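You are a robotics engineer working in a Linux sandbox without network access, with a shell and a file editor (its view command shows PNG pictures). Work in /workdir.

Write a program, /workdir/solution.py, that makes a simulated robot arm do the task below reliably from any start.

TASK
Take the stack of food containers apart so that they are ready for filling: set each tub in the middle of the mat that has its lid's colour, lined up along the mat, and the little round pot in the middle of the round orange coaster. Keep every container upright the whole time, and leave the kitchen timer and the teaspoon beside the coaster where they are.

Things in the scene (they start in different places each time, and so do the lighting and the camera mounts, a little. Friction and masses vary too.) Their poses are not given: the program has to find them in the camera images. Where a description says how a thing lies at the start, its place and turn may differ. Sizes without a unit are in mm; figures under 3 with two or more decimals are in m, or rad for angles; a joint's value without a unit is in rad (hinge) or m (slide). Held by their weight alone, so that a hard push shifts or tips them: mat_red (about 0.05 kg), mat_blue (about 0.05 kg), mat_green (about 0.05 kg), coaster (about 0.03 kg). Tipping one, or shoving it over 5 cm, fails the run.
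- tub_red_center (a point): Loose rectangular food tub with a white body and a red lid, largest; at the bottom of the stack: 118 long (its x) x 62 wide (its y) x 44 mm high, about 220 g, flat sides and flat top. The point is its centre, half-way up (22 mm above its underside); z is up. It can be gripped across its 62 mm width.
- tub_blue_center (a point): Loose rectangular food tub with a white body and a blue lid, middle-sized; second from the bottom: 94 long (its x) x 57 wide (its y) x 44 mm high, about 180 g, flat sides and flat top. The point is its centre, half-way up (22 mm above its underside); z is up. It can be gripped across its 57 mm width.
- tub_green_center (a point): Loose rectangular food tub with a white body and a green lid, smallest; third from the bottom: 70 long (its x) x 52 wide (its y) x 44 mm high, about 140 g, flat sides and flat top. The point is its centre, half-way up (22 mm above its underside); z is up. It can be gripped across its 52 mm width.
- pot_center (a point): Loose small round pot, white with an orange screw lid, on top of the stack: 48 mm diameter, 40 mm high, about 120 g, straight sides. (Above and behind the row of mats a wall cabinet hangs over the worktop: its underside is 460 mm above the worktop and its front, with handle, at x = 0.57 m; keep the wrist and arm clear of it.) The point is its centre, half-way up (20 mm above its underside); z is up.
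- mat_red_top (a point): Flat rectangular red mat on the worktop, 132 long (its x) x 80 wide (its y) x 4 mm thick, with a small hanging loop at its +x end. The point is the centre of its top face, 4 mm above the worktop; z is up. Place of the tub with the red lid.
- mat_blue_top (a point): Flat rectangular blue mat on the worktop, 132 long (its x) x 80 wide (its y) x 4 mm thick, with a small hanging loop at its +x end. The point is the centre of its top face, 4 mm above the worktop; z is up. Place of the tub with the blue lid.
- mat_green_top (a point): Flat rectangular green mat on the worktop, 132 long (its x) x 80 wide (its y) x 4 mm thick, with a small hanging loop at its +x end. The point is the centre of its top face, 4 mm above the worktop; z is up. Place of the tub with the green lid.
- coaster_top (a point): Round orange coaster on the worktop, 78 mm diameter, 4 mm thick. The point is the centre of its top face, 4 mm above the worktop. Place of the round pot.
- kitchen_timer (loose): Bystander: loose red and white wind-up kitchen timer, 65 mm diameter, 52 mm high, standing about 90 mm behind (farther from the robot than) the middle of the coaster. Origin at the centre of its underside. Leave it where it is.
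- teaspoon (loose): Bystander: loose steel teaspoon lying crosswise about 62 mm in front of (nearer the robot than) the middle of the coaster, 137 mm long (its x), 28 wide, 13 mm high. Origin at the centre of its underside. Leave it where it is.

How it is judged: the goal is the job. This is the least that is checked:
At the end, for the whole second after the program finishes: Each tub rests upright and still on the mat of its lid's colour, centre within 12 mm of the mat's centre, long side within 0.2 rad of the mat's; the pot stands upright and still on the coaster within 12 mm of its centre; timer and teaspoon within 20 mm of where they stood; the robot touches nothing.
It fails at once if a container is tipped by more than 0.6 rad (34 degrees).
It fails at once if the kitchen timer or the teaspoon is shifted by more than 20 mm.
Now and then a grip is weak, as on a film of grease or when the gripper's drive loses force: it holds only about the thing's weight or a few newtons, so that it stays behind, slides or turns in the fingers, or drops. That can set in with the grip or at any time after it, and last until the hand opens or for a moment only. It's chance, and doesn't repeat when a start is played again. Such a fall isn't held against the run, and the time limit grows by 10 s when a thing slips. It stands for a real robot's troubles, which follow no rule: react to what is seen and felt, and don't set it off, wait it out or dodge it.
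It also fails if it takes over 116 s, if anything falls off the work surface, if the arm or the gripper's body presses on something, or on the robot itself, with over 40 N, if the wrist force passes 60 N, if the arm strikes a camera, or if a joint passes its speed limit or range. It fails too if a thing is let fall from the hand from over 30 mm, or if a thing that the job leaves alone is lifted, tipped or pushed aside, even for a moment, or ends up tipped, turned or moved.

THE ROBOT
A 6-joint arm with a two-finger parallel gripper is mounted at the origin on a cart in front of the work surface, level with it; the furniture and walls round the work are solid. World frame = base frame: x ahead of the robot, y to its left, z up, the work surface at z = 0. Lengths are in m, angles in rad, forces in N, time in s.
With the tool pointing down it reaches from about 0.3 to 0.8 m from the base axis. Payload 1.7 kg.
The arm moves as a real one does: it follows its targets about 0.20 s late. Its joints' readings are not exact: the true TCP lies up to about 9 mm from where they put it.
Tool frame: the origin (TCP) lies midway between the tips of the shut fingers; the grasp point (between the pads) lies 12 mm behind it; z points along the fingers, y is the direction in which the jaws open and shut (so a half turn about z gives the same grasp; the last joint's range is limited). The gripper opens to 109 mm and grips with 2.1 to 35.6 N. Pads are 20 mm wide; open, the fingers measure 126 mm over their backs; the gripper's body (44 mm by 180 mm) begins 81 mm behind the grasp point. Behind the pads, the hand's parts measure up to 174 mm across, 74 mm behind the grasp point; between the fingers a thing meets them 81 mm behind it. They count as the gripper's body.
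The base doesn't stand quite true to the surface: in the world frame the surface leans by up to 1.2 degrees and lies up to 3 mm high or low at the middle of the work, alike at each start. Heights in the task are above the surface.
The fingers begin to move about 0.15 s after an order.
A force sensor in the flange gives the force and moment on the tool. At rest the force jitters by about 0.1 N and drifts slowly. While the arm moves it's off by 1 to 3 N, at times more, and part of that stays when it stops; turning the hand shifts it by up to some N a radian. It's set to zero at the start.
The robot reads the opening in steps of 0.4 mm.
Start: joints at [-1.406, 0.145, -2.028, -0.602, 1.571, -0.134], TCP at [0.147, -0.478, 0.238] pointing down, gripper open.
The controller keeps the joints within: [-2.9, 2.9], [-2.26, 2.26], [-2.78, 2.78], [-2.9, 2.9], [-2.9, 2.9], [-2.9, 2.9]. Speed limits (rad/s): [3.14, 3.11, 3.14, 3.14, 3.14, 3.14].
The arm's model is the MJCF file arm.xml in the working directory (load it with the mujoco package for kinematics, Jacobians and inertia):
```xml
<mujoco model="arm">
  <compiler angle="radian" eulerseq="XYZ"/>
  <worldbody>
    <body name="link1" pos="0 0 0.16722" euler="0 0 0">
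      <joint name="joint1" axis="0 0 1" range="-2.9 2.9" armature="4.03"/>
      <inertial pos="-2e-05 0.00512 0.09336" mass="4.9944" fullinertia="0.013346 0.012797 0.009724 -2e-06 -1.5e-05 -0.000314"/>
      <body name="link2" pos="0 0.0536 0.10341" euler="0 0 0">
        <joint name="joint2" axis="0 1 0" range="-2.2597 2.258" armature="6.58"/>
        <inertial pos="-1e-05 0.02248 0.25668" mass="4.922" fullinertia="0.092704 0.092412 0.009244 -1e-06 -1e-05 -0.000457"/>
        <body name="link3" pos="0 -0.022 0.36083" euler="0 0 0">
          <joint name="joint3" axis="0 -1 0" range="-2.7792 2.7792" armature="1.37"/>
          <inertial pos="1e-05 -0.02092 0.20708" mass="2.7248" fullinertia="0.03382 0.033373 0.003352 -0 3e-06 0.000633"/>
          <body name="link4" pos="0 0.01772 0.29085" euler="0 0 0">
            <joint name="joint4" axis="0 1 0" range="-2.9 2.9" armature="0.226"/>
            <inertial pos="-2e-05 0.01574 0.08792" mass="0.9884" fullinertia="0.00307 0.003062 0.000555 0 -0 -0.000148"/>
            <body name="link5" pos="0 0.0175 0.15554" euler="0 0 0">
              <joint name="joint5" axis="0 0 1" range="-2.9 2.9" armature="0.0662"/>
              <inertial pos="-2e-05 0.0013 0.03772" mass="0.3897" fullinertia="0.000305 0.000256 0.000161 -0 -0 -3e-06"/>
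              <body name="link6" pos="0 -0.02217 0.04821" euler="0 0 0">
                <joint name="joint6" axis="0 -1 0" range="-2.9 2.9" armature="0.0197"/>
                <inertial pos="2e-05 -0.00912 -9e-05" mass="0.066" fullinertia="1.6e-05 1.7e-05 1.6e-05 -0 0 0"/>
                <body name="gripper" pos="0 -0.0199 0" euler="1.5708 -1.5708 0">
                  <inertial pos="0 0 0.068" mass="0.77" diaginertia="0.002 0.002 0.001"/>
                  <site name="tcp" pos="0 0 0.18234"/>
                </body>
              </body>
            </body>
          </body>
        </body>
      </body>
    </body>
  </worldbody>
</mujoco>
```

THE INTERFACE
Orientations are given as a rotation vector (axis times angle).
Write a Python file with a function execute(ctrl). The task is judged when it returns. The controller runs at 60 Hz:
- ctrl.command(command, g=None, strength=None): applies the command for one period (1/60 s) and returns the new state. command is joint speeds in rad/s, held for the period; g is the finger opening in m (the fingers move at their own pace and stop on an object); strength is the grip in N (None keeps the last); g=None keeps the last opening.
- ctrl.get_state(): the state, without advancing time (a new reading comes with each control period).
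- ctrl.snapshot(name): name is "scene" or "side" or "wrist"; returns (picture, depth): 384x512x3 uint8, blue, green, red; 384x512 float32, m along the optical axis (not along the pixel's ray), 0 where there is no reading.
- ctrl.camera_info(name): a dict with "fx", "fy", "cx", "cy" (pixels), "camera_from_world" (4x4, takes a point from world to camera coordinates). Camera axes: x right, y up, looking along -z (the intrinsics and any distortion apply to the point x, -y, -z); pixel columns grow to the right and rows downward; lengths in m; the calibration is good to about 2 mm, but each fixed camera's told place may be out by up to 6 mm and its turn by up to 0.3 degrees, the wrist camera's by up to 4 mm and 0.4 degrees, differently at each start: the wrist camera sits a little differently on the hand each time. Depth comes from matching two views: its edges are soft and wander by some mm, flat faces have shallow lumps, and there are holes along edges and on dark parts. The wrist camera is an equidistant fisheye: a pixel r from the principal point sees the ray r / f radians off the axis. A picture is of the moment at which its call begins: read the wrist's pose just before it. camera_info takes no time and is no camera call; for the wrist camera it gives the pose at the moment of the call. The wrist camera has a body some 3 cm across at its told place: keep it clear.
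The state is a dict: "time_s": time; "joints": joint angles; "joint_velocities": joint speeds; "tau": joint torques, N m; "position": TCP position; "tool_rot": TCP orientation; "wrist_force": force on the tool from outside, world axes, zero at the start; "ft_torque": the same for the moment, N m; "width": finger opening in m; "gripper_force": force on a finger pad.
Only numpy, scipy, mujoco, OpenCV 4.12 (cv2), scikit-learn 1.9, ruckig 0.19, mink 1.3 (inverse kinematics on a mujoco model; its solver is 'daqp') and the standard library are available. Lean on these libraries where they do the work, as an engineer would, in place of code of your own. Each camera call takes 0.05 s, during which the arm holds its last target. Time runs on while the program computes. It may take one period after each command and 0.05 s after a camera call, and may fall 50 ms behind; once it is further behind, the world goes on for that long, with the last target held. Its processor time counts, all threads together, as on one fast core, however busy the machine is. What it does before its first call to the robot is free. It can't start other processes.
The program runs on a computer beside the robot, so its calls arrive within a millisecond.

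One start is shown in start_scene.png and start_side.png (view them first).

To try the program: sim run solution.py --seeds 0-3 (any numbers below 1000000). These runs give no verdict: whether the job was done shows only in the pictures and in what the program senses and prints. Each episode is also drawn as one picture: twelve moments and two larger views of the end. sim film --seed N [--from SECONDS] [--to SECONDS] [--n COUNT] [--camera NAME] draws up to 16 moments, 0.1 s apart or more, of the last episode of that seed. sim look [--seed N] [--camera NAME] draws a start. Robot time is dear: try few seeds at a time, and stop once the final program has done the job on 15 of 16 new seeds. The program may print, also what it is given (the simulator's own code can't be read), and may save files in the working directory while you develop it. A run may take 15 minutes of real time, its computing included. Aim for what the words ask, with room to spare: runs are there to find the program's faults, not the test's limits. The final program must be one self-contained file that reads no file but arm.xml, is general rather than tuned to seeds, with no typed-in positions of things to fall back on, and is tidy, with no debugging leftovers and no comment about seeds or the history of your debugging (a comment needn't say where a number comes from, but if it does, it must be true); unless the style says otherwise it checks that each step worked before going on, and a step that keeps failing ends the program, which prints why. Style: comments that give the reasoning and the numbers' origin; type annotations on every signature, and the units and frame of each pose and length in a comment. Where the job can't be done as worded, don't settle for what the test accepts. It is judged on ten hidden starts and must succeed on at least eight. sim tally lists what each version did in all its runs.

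```bash
cd /workdir; ls -la; sim --help; cat arm.xml | head -5; nproc; python -V
```

View /workdir/start_scene.png

View /workdir/start_side.png

```text
total 596
drwxr-xr-x  3 agent agent   4096 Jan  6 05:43 .
drwxr-xr-x 23 root  root    4096 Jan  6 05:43 ..
-rw-r--r--  1 agent agent   2083 Jan  1  1970 arm.xml
drwxr-xr-x  2 agent agent   4096 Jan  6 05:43 pics
-rw-r--r--  1 agent agent 322659 Jan  1  1970 start_scene.png
-rw-r--r--  1 agent agent 266251 Jan  1  1970 start_side.png
usage: sim [-h] {run,look,film,tally} ...

positional arguments:
  {run,look,film,tally}

options:
  -h, --help            show this help message and exit
<mujoco model="arm">
  <compiler angle="radian" eulerseq="XYZ"/>
  <worldbody>
    <body name="link1" pos="0 0 0.16722" euler="0 0 0">
      <joint name="joint1" axis="0 0 1" range="-2.9 2.9" armature="4.03"/>
4
Python 3.13.15
```

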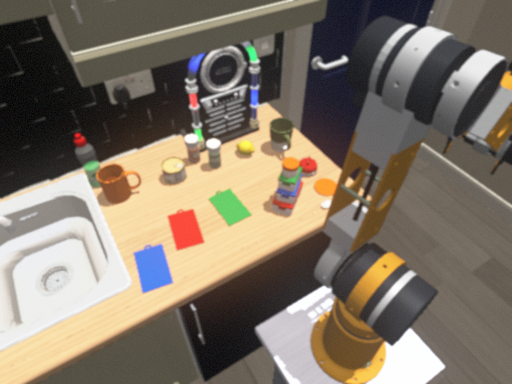

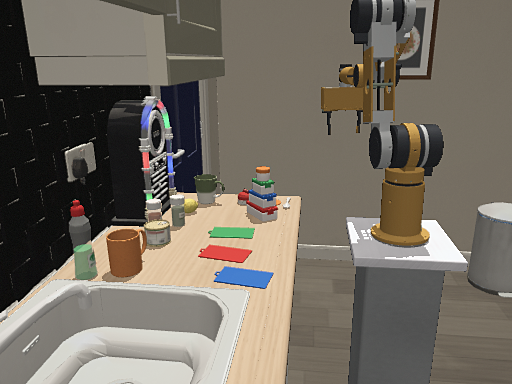

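```bash
cd /workdir; sim run --help; sim look --help; sim film --help; sim tally; ls pics; for s in 1 2 3 4 5 6; do sim look --seed $s; done; ls pics
```

```text
usage: sim run [-h] [--seeds SEEDS] [--film] program

positional arguments:
  program

options:
  -h, --help     show this help message and exit
  --seeds SEEDS
  --film
usage: sim look [-h] [--seed SEED] [--camera CAMERA]

options:
  -h, --help       show this help message and exit
  --seed SEED
  --camera CAMERA
usage: sim film [-h] [--seed SEED] [--from START] [--to STOP] [--n N]
                [--camera CAMERA]

options:
  -h, --help       show this help message and exit
  --seed SEED
  --from START
  --to STOP
  --n N
  --camera CAMERA
no runs yet
picture: /workdir/pics/look_1.png
picture: /workdir/pics/look_2.png
picture: /workdir/pics/look_3.png
picture: /workdir/pics/look_4.png
picture: /workdir/pics/look_5.png
picture: /workdir/pics/look_6.png
look_1.png
look_2.png
look_3.png
look_4.png
look_5.png
look_6.png
```

```bash
cd /workdir; python -c "
import cv2,numpy as np
ims=[cv2.imread(f'pics/look_{i}.png') for i in range(1,7)]
print(ims[0].shape)
cv2.imwrite('pics/m.png',np.vstack([np.hstack(ims[:3]),np.hstack(ims[3:])]))"
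```

View /workdir/pics/m.png

```text
(384, 512, 3)
```

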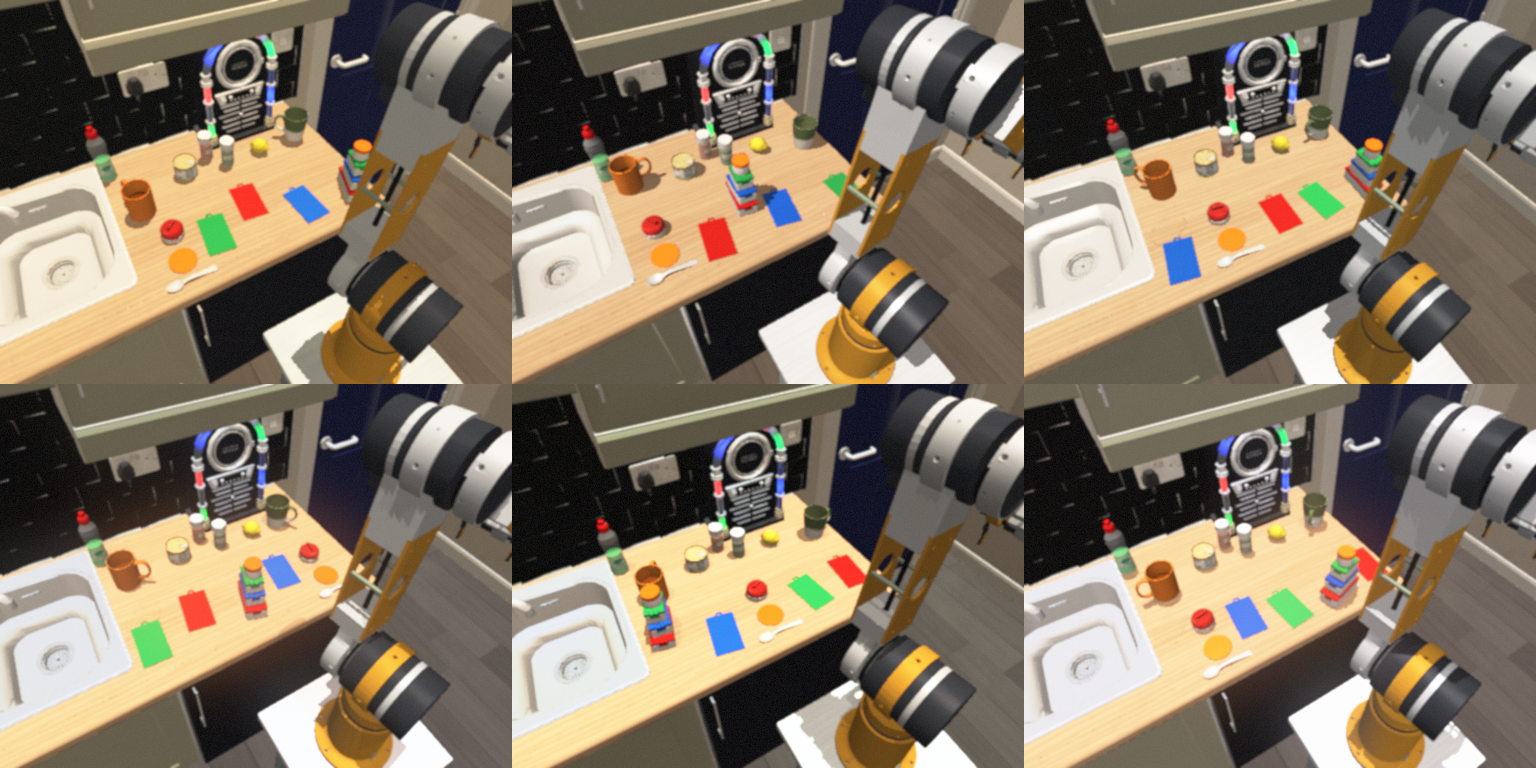

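```bash
cd /workdir; mkdir -p dev data; cat > dev/probe0.py <<'E'
import numpy as np, pickle, time
def execute(ctrl):
    d={}
    for n in ("scene","side","wrist"):
        info=ctrl.camera_info(n); im,dp=ctrl.snapshot(n); d[n]=(im,dp,info); print(n,info)
    d['state']=ctrl.get_state(); print(d['state'])
    pickle.dump(d,open('/workdir/data/p0.pkl','wb'))
E
sim run dev/probe0.py --seeds 1; ls data pics
```

```text
seed 1: ran (1.45 s)
  peaks (forces smoothed over 0.04 s; joint_speed as a share of its limit): {'wrist_N': 0.07, 'joint_speed': 0.0}
  printed:
    scene {'fx': 366.8274112052838, 'fy': 366.8274112052838, 'cx': 252.00339218004532, 'cy': 191.29342465591802, 'camera_from_world': array([[-0.47748366, -0.87859514, -0.0089408 ,  0.23784349],
           [ 0.63489086, -0.35203806,  0.68773745, -0.35995845],
           [-0.60739028,  0.32270696,  0.72590445, -0.79790903],
           [ 0.        ,  0.        ,  0.        ,  1.        ]])}
    side {'fx': 428.0883775529905, 'fy': 428.0883775529905, 'cx': 259.4100328247084, 'cy': 195.65207793663004, 'camera_from_world': array([[-0.99179252, -0.12513678, -0.02623691,  0.42570231],
           [ 0.01464691, -0.31505137,  0.94896159, -0.10945344],
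           [-0.12701598,  0.94078872,  0.31429846, -1.31649707],
           [ 0.        ,  0.        ,  0.        ,  1.        ]])}
    wrist {'fx': 297.3186396354542, 'fy': 297.3186396354542, 'cx': 260.0170562901895, 'cy': 194.02647635408482, 'camera_from_world': array([[-9.55763107e-01, -2.94137449e-01,  2.09256774e-04,
            -9.47956341e-03],
           [ 2.85719716e-01, -9.28579241e-01, -2.36864598e-01,
            -4.54279250e-01],
           [ 6.98650601e-02, -2.26326655e-01,  9.71542649e-01,
            -5.23033391e-01],
           [ 0.00000000e+00,  0.00000000e+00,  0.00000000e+00,
             1.00000000e+00]])}
    {'time_s': 0.15, 'joints': array([-1.40599491,  0.14560706, -2.02910994, -0.60193016,  1.57081255,
           -0.13400134]), 'joint_velocities': array([-0.00010414, -0.00047459, -0.00023652, -0.0005359 ,  0.00041736,
            0.00070483]), 'tau': array([-2.98733869e-01, -2.56541193e+01,  1.28222188e+01, -3.13166527e+00,
            2.77480494e-03,  1.20723544e-02]), 'position': array([ 0.14713603, -0.47738955,  0.23766043]), 'tool_rot': array([-2.52622378e+00,  1.86521185e+00,  2.22594910e-03]), 'wrist_force': array([ 0.06446228, -0.01683504, -0.00083055]), 'ft_torque': array([ 0.01214295, -0.00024333,  0.00019353]), 'gripper_force': 0.0, 'width': 0.108624}
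1 run
data:
p0.pkl

pics:
look_1.png
look_2.png
look_3.png
look_4.png
look_5.png
look_6.png
m.png
```

```bash
cd /workdir; cat > dev/v0.py <<'E'
import pickle,numpy as np,cv2
from scipy.spatial.transform import Rotation as R
np.set_printoptions(precision=4,suppress=True)
d=pickle.load(open('data/p0.pkl','rb'))
rows=[]
for n in ("scene","side","wrist"):
    im,dp,info=d[n]
    T=np.linalg.inv(info['camera_from_world']); print(n,T[:3,3])
    rows.append(np.vstack([im,cv2.applyColorMap(np.clip(dp/2*255,0,255).astype('uint8'),cv2.COLORMAP_TURBO)]))
cv2.imwrite('pics/m.png',np.hstack(rows))
s=d['state'];Tt=np.eye(4);Tt[:3,:3]=R.from_rotvec(s['tool_rot']).as_matrix();Tt[:3,3]=s['position']
print(Tt);print(np.linalg.inv(Tt)@T)
# top view
out=[]
for n in ("scene","side"):
    im,dp,info=d[n]; T=np.linalg.inv(info['camera_from_world'])
    v,u=np.mgrid[:384,:512]
    P=np.stack([(u-info['cx'])/info['fx']*dp,-(v-info['cy'])/info['fy']*dp,-dp],-1)@T[:3,:3].T+T[:3,3]
    ok=(dp>0)&(P[...,2]>-0.05)&(P[...,2]<0.44)
    img=np.zeros((600,800,3),'uint8')
    p=P[ok];c=im[ok];o=np.argsort(p[:,2])
    for q,cc in zip(p[o],c[o]): cv2.circle(img,(int(400-q[1]*500),int(550-q[0]*500)),1,cc.tolist(),-1)
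    for x in np.arange(0,1.01,.1): cv2.putText(img,f'{x:.1f}-',(0,int(554-x*500)),0,.4,(255,255,255))
    for y in np.arange(-.7,.71,.1): cv2.putText(img,f'|{y:.1f}',(int(398-y*500),590),0,.4,(255,255,255))
    out.append(img)
cv2.imwrite('pics/t.png',np.hstack(out))
E
python dev/v0.py
```

View /workdir/pics/m.png

View /workdir/pics/t.png

```text
scene [-0.1425  0.3397  0.8289]
side [0.2566 1.2573 0.5288]
wrist [ 0.1573 -0.543   0.4005]
[[ 0.2944 -0.9557 -0.0003  0.1471]
 [-0.9557 -0.2944  0.002  -0.4774]
 [-0.002  -0.0003 -1.      0.2377]
 [ 0.      0.      0.      1.    ]]
[[-0.0003  0.972   0.2349  0.0654]
 [ 1.      0.0004 -0.0004  0.0096]
 [-0.0005  0.2349 -0.972  -0.163 ]
 [ 0.      0.      0.      1.    ]]
```

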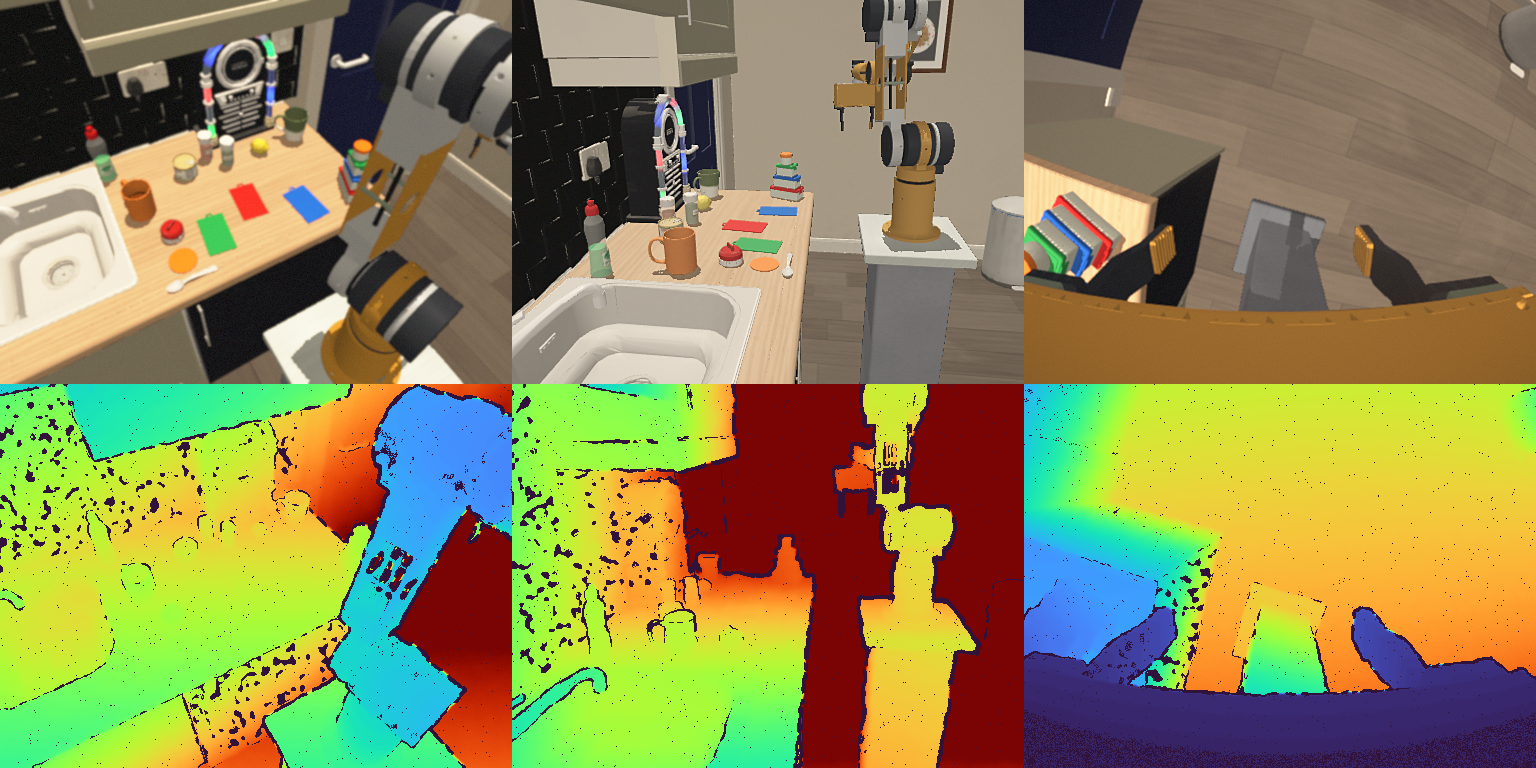

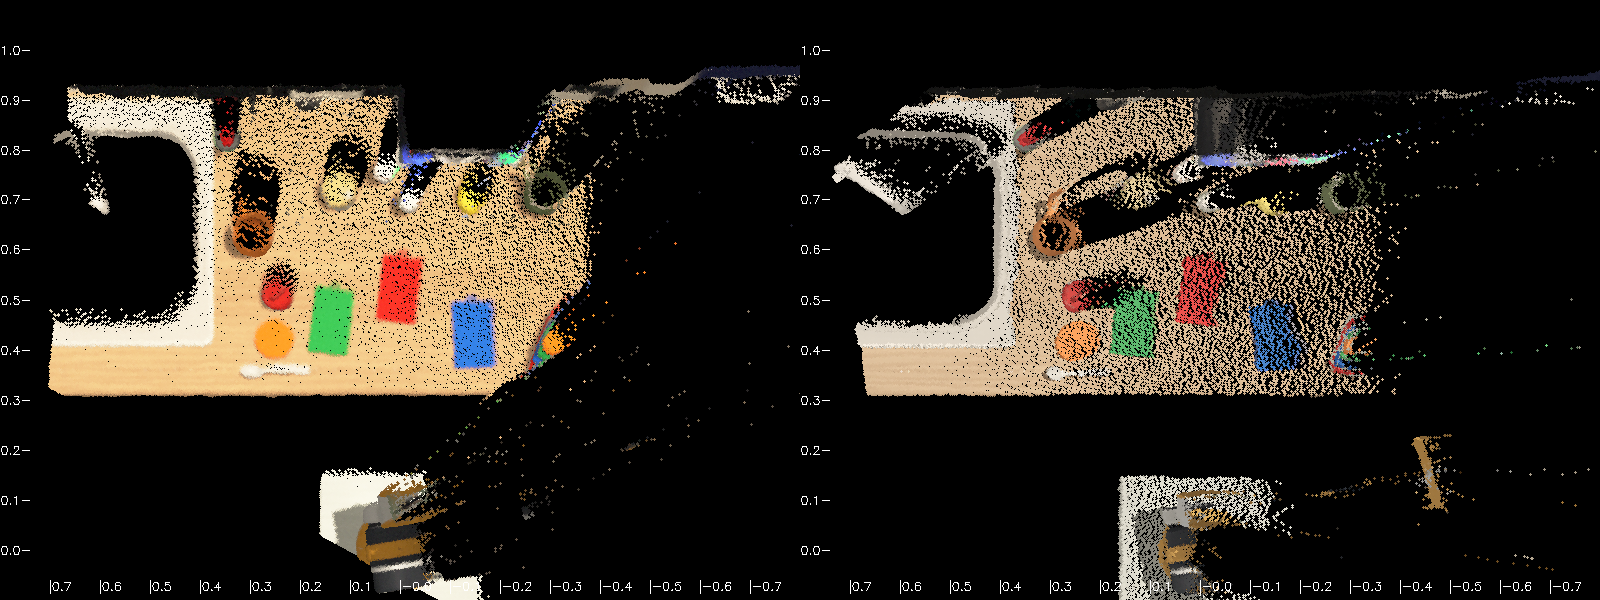

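```bash
cd /workdir; cat > dev/mot.py <<'E'
import numpy as np, mujoco, mink, pickle, os, time
from ruckig import Ruckig, InputParameter, OutputParameter, Result, Synchronization
from scipy.spatial.transform import Rotation
DT=1/60
def down(yaw):
    c,s=np.cos(yaw),np.sin(yaw)
    return np.array([[c,s,0],[s,-c,0],[0,0,-1.]])
class Arm:
    def __init__(s,ctrl):
        s.model=mujoco.MjModel.from_xml_path('arm.xml')
        s.cfg=mink.Configuration(s.model)
        s.task=mink.FrameTask('tcp','site',1.,1.)
        s.ctrl=ctrl; s.st=ctrl.get_state(); s.q=s.st['joints'].copy(); s.cfg.update(s.q)
        R=Rotation.from_rotvec(s.st['tool_rot']).as_matrix()
        s.pose=np.r_[s.st['position'],np.arctan2(R[1,0],R[0,0])]
        s.log=[]
    def step(s,pose,**k):
        s.task.set_target(mink.SE3.from_rotation_and_translation(mink.SO3.from_matrix(down(pose[3])),pose[:3]))
        for _ in range(2):
            s.cfg.integrate_inplace(mink.solve_ik(s.cfg,[s.task],DT,'daqp',damping=1e-6,limits=[]),DT)
        v=(s.cfg.q-s.q)/DT; s.q=s.cfg.q.copy(); s.pose=np.array(pose)
        s.st=s.ctrl.command(v,**k); s.log.append((s.pose,s.q,s.st))
    def move(s,goal,v=.35):
        o=Ruckig(4,DT);i=InputParameter(4);out=OutputParameter(4)
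        i.current_position=s.pose.tolist();i.target_position=list(goal);i.max_velocity=[v,v,v,1.5];i.max_acceleration=[1,1,1,4];i.max_jerk=[6,6,6,25];i.synchronization=Synchronization.Phase
        while True:
            r=o.update(i,out); s.step(np.array(out.new_position)); out.pass_to_input(i)
            if r!=Result.Working: break
    def wait(s,t,**k):
        for _ in range(int(t*60)): s.step(s.pose,**k)
E
cat > dev/probe1_body.py <<'E'
def execute(ctrl):
    a=Arm(ctrl); shots=[]
    def snap(n):
        st=ctrl.get_state();info=ctrl.camera_info(n); im,dp=ctrl.snapshot(n); shots.append((n,im,dp,info,st))
    snap('scene');snap('side')
    a.move([.25,-.42,.30,-1.0])
    for y in (-.25,0,.22):
        a.move([.39,y,.28,0]); a.wait(.7); snap('wrist'); snap('side'); snap('scene')
    a.wait(1.2,g=0.05);snap('wrist')
    a.wait(1.2,g=0.0,strength=20);snap('wrist')
    a.wait(1.2,g=0.109)
    pickle.dump((shots,a.log),open(f'/workdir/data/p1_{len(os.listdir("/workdir/data"))}.pkl','wb'))
E
cat dev/mot.py dev/probe1_body.py > dev/probe1.py; sim run dev/probe1.py --seeds 1-3; ls data pics
```

```text
seed 1: ran (12.08 s)
  peaks (forces smoothed over 0.04 s; joint_speed as a share of its limit): {'wrist_N': 1.02, 'joint_speed': 0.27}
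seed 2: ran (12.08 s)
  peaks (forces smoothed over 0.04 s; joint_speed as a share of its limit): {'wrist_N': 1.02, 'joint_speed': 0.27}
seed 3: ran (12.08 s)
  peaks (forces smoothed over 0.04 s; joint_speed as a share of its limit): {'wrist_N': 1.02, 'joint_speed': 0.27}
seed 1 drawn, picture: /workdir/pics/film_4_1.png
seed 2 drawn, picture: /workdir/pics/film_4_2.png
seed 3 drawn, picture: /workdir/pics/film_4_3.png
3 run
data:
p0.pkl
p1_1.pkl
p1_2.pkl
p1_3.pkl

pics:
film_4_1.png
film_4_2.png
film_4_3.png
look_1.png
look_2.png
look_3.png
look_4.png
look_5.png
look_6.png
m.png
t.png
```

```bash
cd /workdir; cat > dev/v1.py <<'E'
import pickle,numpy as np,cv2
rows=[]
for k in (1,2,3):
    sh,log=pickle.load(open(f'data/p1_{k}.pkl','rb'))
    w=[s for s in sh if s[0]=='wrist']
    rows.append(np.hstack([s[1] for s in w[:3]]+[w[2+min(k,2)][1]]))
cv2.imwrite('pics/m.png',np.vstack(rows))
w=[s for s in sh if s[0]=='side'][1:];v=[s for s in sh if s[0]=='scene'][1:]
cv2.imwrite('pics/t.png',np.vstack([np.hstack([s[1] for s in w]),np.hstack([s[1] for s in v])]))
np.set_printoptions(precision=4,suppress=True,linewidth=200)
for p,q,st in log[::15]: print(round(st['time_s'],2),p,st['position']-p[:3],st['wrist_force'].round(2),round(st['width'],4),round(st['gripper_force'],2))
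E
python dev/v1.py
```

View /workdir/pics/m.png

View /workdir/pics/t.png

```text
0.12 [ 0.1471 -0.4774  0.2377 -1.272 ] [-0. -0. -0.] [-0.12 -0.01  0.13] 0.1086 0.0
0.37 [ 0.1651 -0.4674  0.2485 -1.2245] [-0.0169 -0.0098 -0.0093] [-0.89 -0.51 -0.68] 0.1086 0.0
0.62 [ 0.2228 -0.4352  0.2835 -1.0719] [-0.0426 -0.0237 -0.0261] [-0.74  0.32 -0.61] 0.1086 0.0
0.87 [ 0.2498 -0.4201  0.2999 -1.0007] [-0.0179 -0.0111 -0.0097] [ 0.82 -0.25  0.21] 0.1086 0.0
1.12 [ 0.2536 -0.4156  0.2995 -0.9744] [-0.0051 -0.0054 -0.    ] [-0.16 -0.36  0.31] 0.1086 0.0
1.37 [ 0.2854 -0.377   0.2949 -0.7469] [-0.0249 -0.0321  0.0057] [-0.6  -0.84 -0.78] 0.1086 0.0
1.62 [ 0.3373 -0.314   0.2875 -0.3763] [-0.0384 -0.0478  0.0069] [ 0.24  0.69 -0.81] 0.1086 0.0
1.87 [ 0.3795 -0.2628  0.2815 -0.0752] [-0.0302 -0.0383  0.0061] [ 0.18  0.79 -0.38] 0.1086 0.0
2.12 [ 0.39 -0.25  0.28 -0.  ] [-0.0077 -0.0097  0.0056] [-0.21  2.46 -0.35] 0.1086 0.0
2.37 [ 0.39 -0.25  0.28  0.  ] [-0.0007 -0.0013  0.002 ] [-0.57  1.83  0.24] 0.1086 0.0
2.62 [ 0.39 -0.25  0.28  0.  ] [-0.     -0.0007  0.0011] [-0.51  1.77 -0.06] 0.1086 0.0
3.02 [ 0.39 -0.25  0.28  0.  ] [ 0.0003 -0.0003  0.0008] [-0.41  1.65 -0.15] 0.1086 0.0
3.27 [ 0.39  -0.232  0.28   0.   ] [ 0.0003 -0.0163 -0.0005] [-0.47  0.9   0.57] 0.1086 0.0
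3.52 [ 0.39   -0.1596  0.28    0.    ] [ 0.0012 -0.0555 -0.0005] [0.42 1.65 0.55] 0.1086 0.0
3.77 [ 0.39   -0.0722  0.28    0.    ] [ 0.0032 -0.0664  0.002 ] [-0.95  2.37 -0.05] 0.1086 0.0
4.02 [ 0.39   -0.0097  0.28    0.    ] [ 0.0035 -0.0455  0.0025] [-0.15  2.19 -0.94] 0.1086 0.0
4.27 [ 0.39 -0.    0.28  0.  ] [ 0.0023 -0.0078  0.002 ] [ 0.41  2.17 -0.22] 0.1086 0.0
4.52 [ 0.39 -0.    0.28  0.  ] [ 0.0009 -0.0011  0.0009] [-0.22  1.89  0.47] 0.1086 0.0
4.77 [ 0.39 -0.    0.28  0.  ] [ 0.0005 -0.0005  0.0008] [0.08 1.87 0.29] 0.1086 0.0
5.17 [0.39   0.0006 0.28   0.    ] [ 0.0003 -0.0007  0.0007] [0.17 1.55 0.14] 0.1086 0.0
5.42 [0.39   0.0324 0.28   0.    ] [ 0.0003 -0.0266  0.0007] [-0.9   1.52  0.19] 0.1086 0.0
5.67 [0.39   0.1137 0.28   0.    ] [-0.002  -0.0609 -0.0003] [-0.1   0.74 -0.71] 0.1086 0.0
5.92 [0.39   0.1927 0.28   0.    ] [-0.0025 -0.0593 -0.0008] [-0.75  0.64  0.15] 0.1086 0.0
6.17 [0.39   0.2198 0.28   0.    ] [-0.0035 -0.0208 -0.0016] [-0.43  2.18  0.17] 0.1086 0.0
6.42 [0.39 0.22 0.28 0.  ] [-0.0015 -0.0024  0.    ] [-0.54  1.93 -0.22] 0.1086 0.0
6.67 [0.39 0.22 0.28 0.  ] [ 0.     -0.0007  0.0007] [-0.94  1.53 -0.26] 0.1086 0.0
6.92 [0.39 0.22 0.28 0.  ] [ 0.0003 -0.0001  0.0008] [-0.31  1.69 -0.03] 0.1086 0.0
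7.32 [0.39 0.22 0.28 0.  ] [0.0003 0.0001 0.0008] [-0.97  1.61 -0.09] 0.1012 0.0
7.57 [0.39 0.22 0.28 0.  ] [0.0004 0.0001 0.0008] [-0.77  1.8   0.05] 0.0632 0.0
7.82 [0.39 0.22 0.28 0.  ] [0.0004 0.0001 0.0008] [-0.57  1.8   0.04] 0.0502 0.0
8.07 [0.39 0.22 0.28 0.  ] [0.0004 0.0001 0.0008] [-0.72  1.89 -0.02] 0.0498 0.0
8.37 [0.39 0.22 0.28 0.  ] [0.0004 0.0001 0.0008] [-0.73  1.85  0.01] 0.0498 0.0
8.62 [0.39 0.22 0.28 0.  ] [0.0004 0.0001 0.0008] [-0.79  1.61 -0.08] 0.0353 0.0
8.87 [0.39 0.22 0.28 0.  ] [0.0004 0.0001 0.0008] [-0.6   1.77  0.1 ] 0.0019 0.0
9.12 [0.39 0.22 0.28 0.  ] [0.0004 0.0001 0.0008] [-0.67  1.78  0.18] 0.0004 0.0
9.37 [0.39 0.22 0.28 0.  ] [0.0004 0.0001 0.0008] [-0.76  1.8  -0.23] 0.0004 0.0
9.67 [0.39 0.22 0.28 0.  ] [0.0004 0.0001 0.0008] [-0.68  1.82 -0.06] 0.0004 0.0
9.92 [0.39 0.22 0.28 0.  ] [0.0004 0.0001 0.0008] [-0.67  1.52 -0.08] 0.0227 0.0
10.17 [0.39 0.22 0.28 0.  ] [0.0004 0.0001 0.0008] [-0.77  1.73 -0.01] 0.0618 0.0
10.42 [0.39 0.22 0.28 0.  ] [0.0004 0.0001 0.0008] [-0.81  1.77 -0.02] 0.1008 0.0
10.67 [0.39 0.22 0.28 0.  ] [0.0004 0.0001 0.0008] [-0.62  1.71 -0.19] 0.1086 0.0
```

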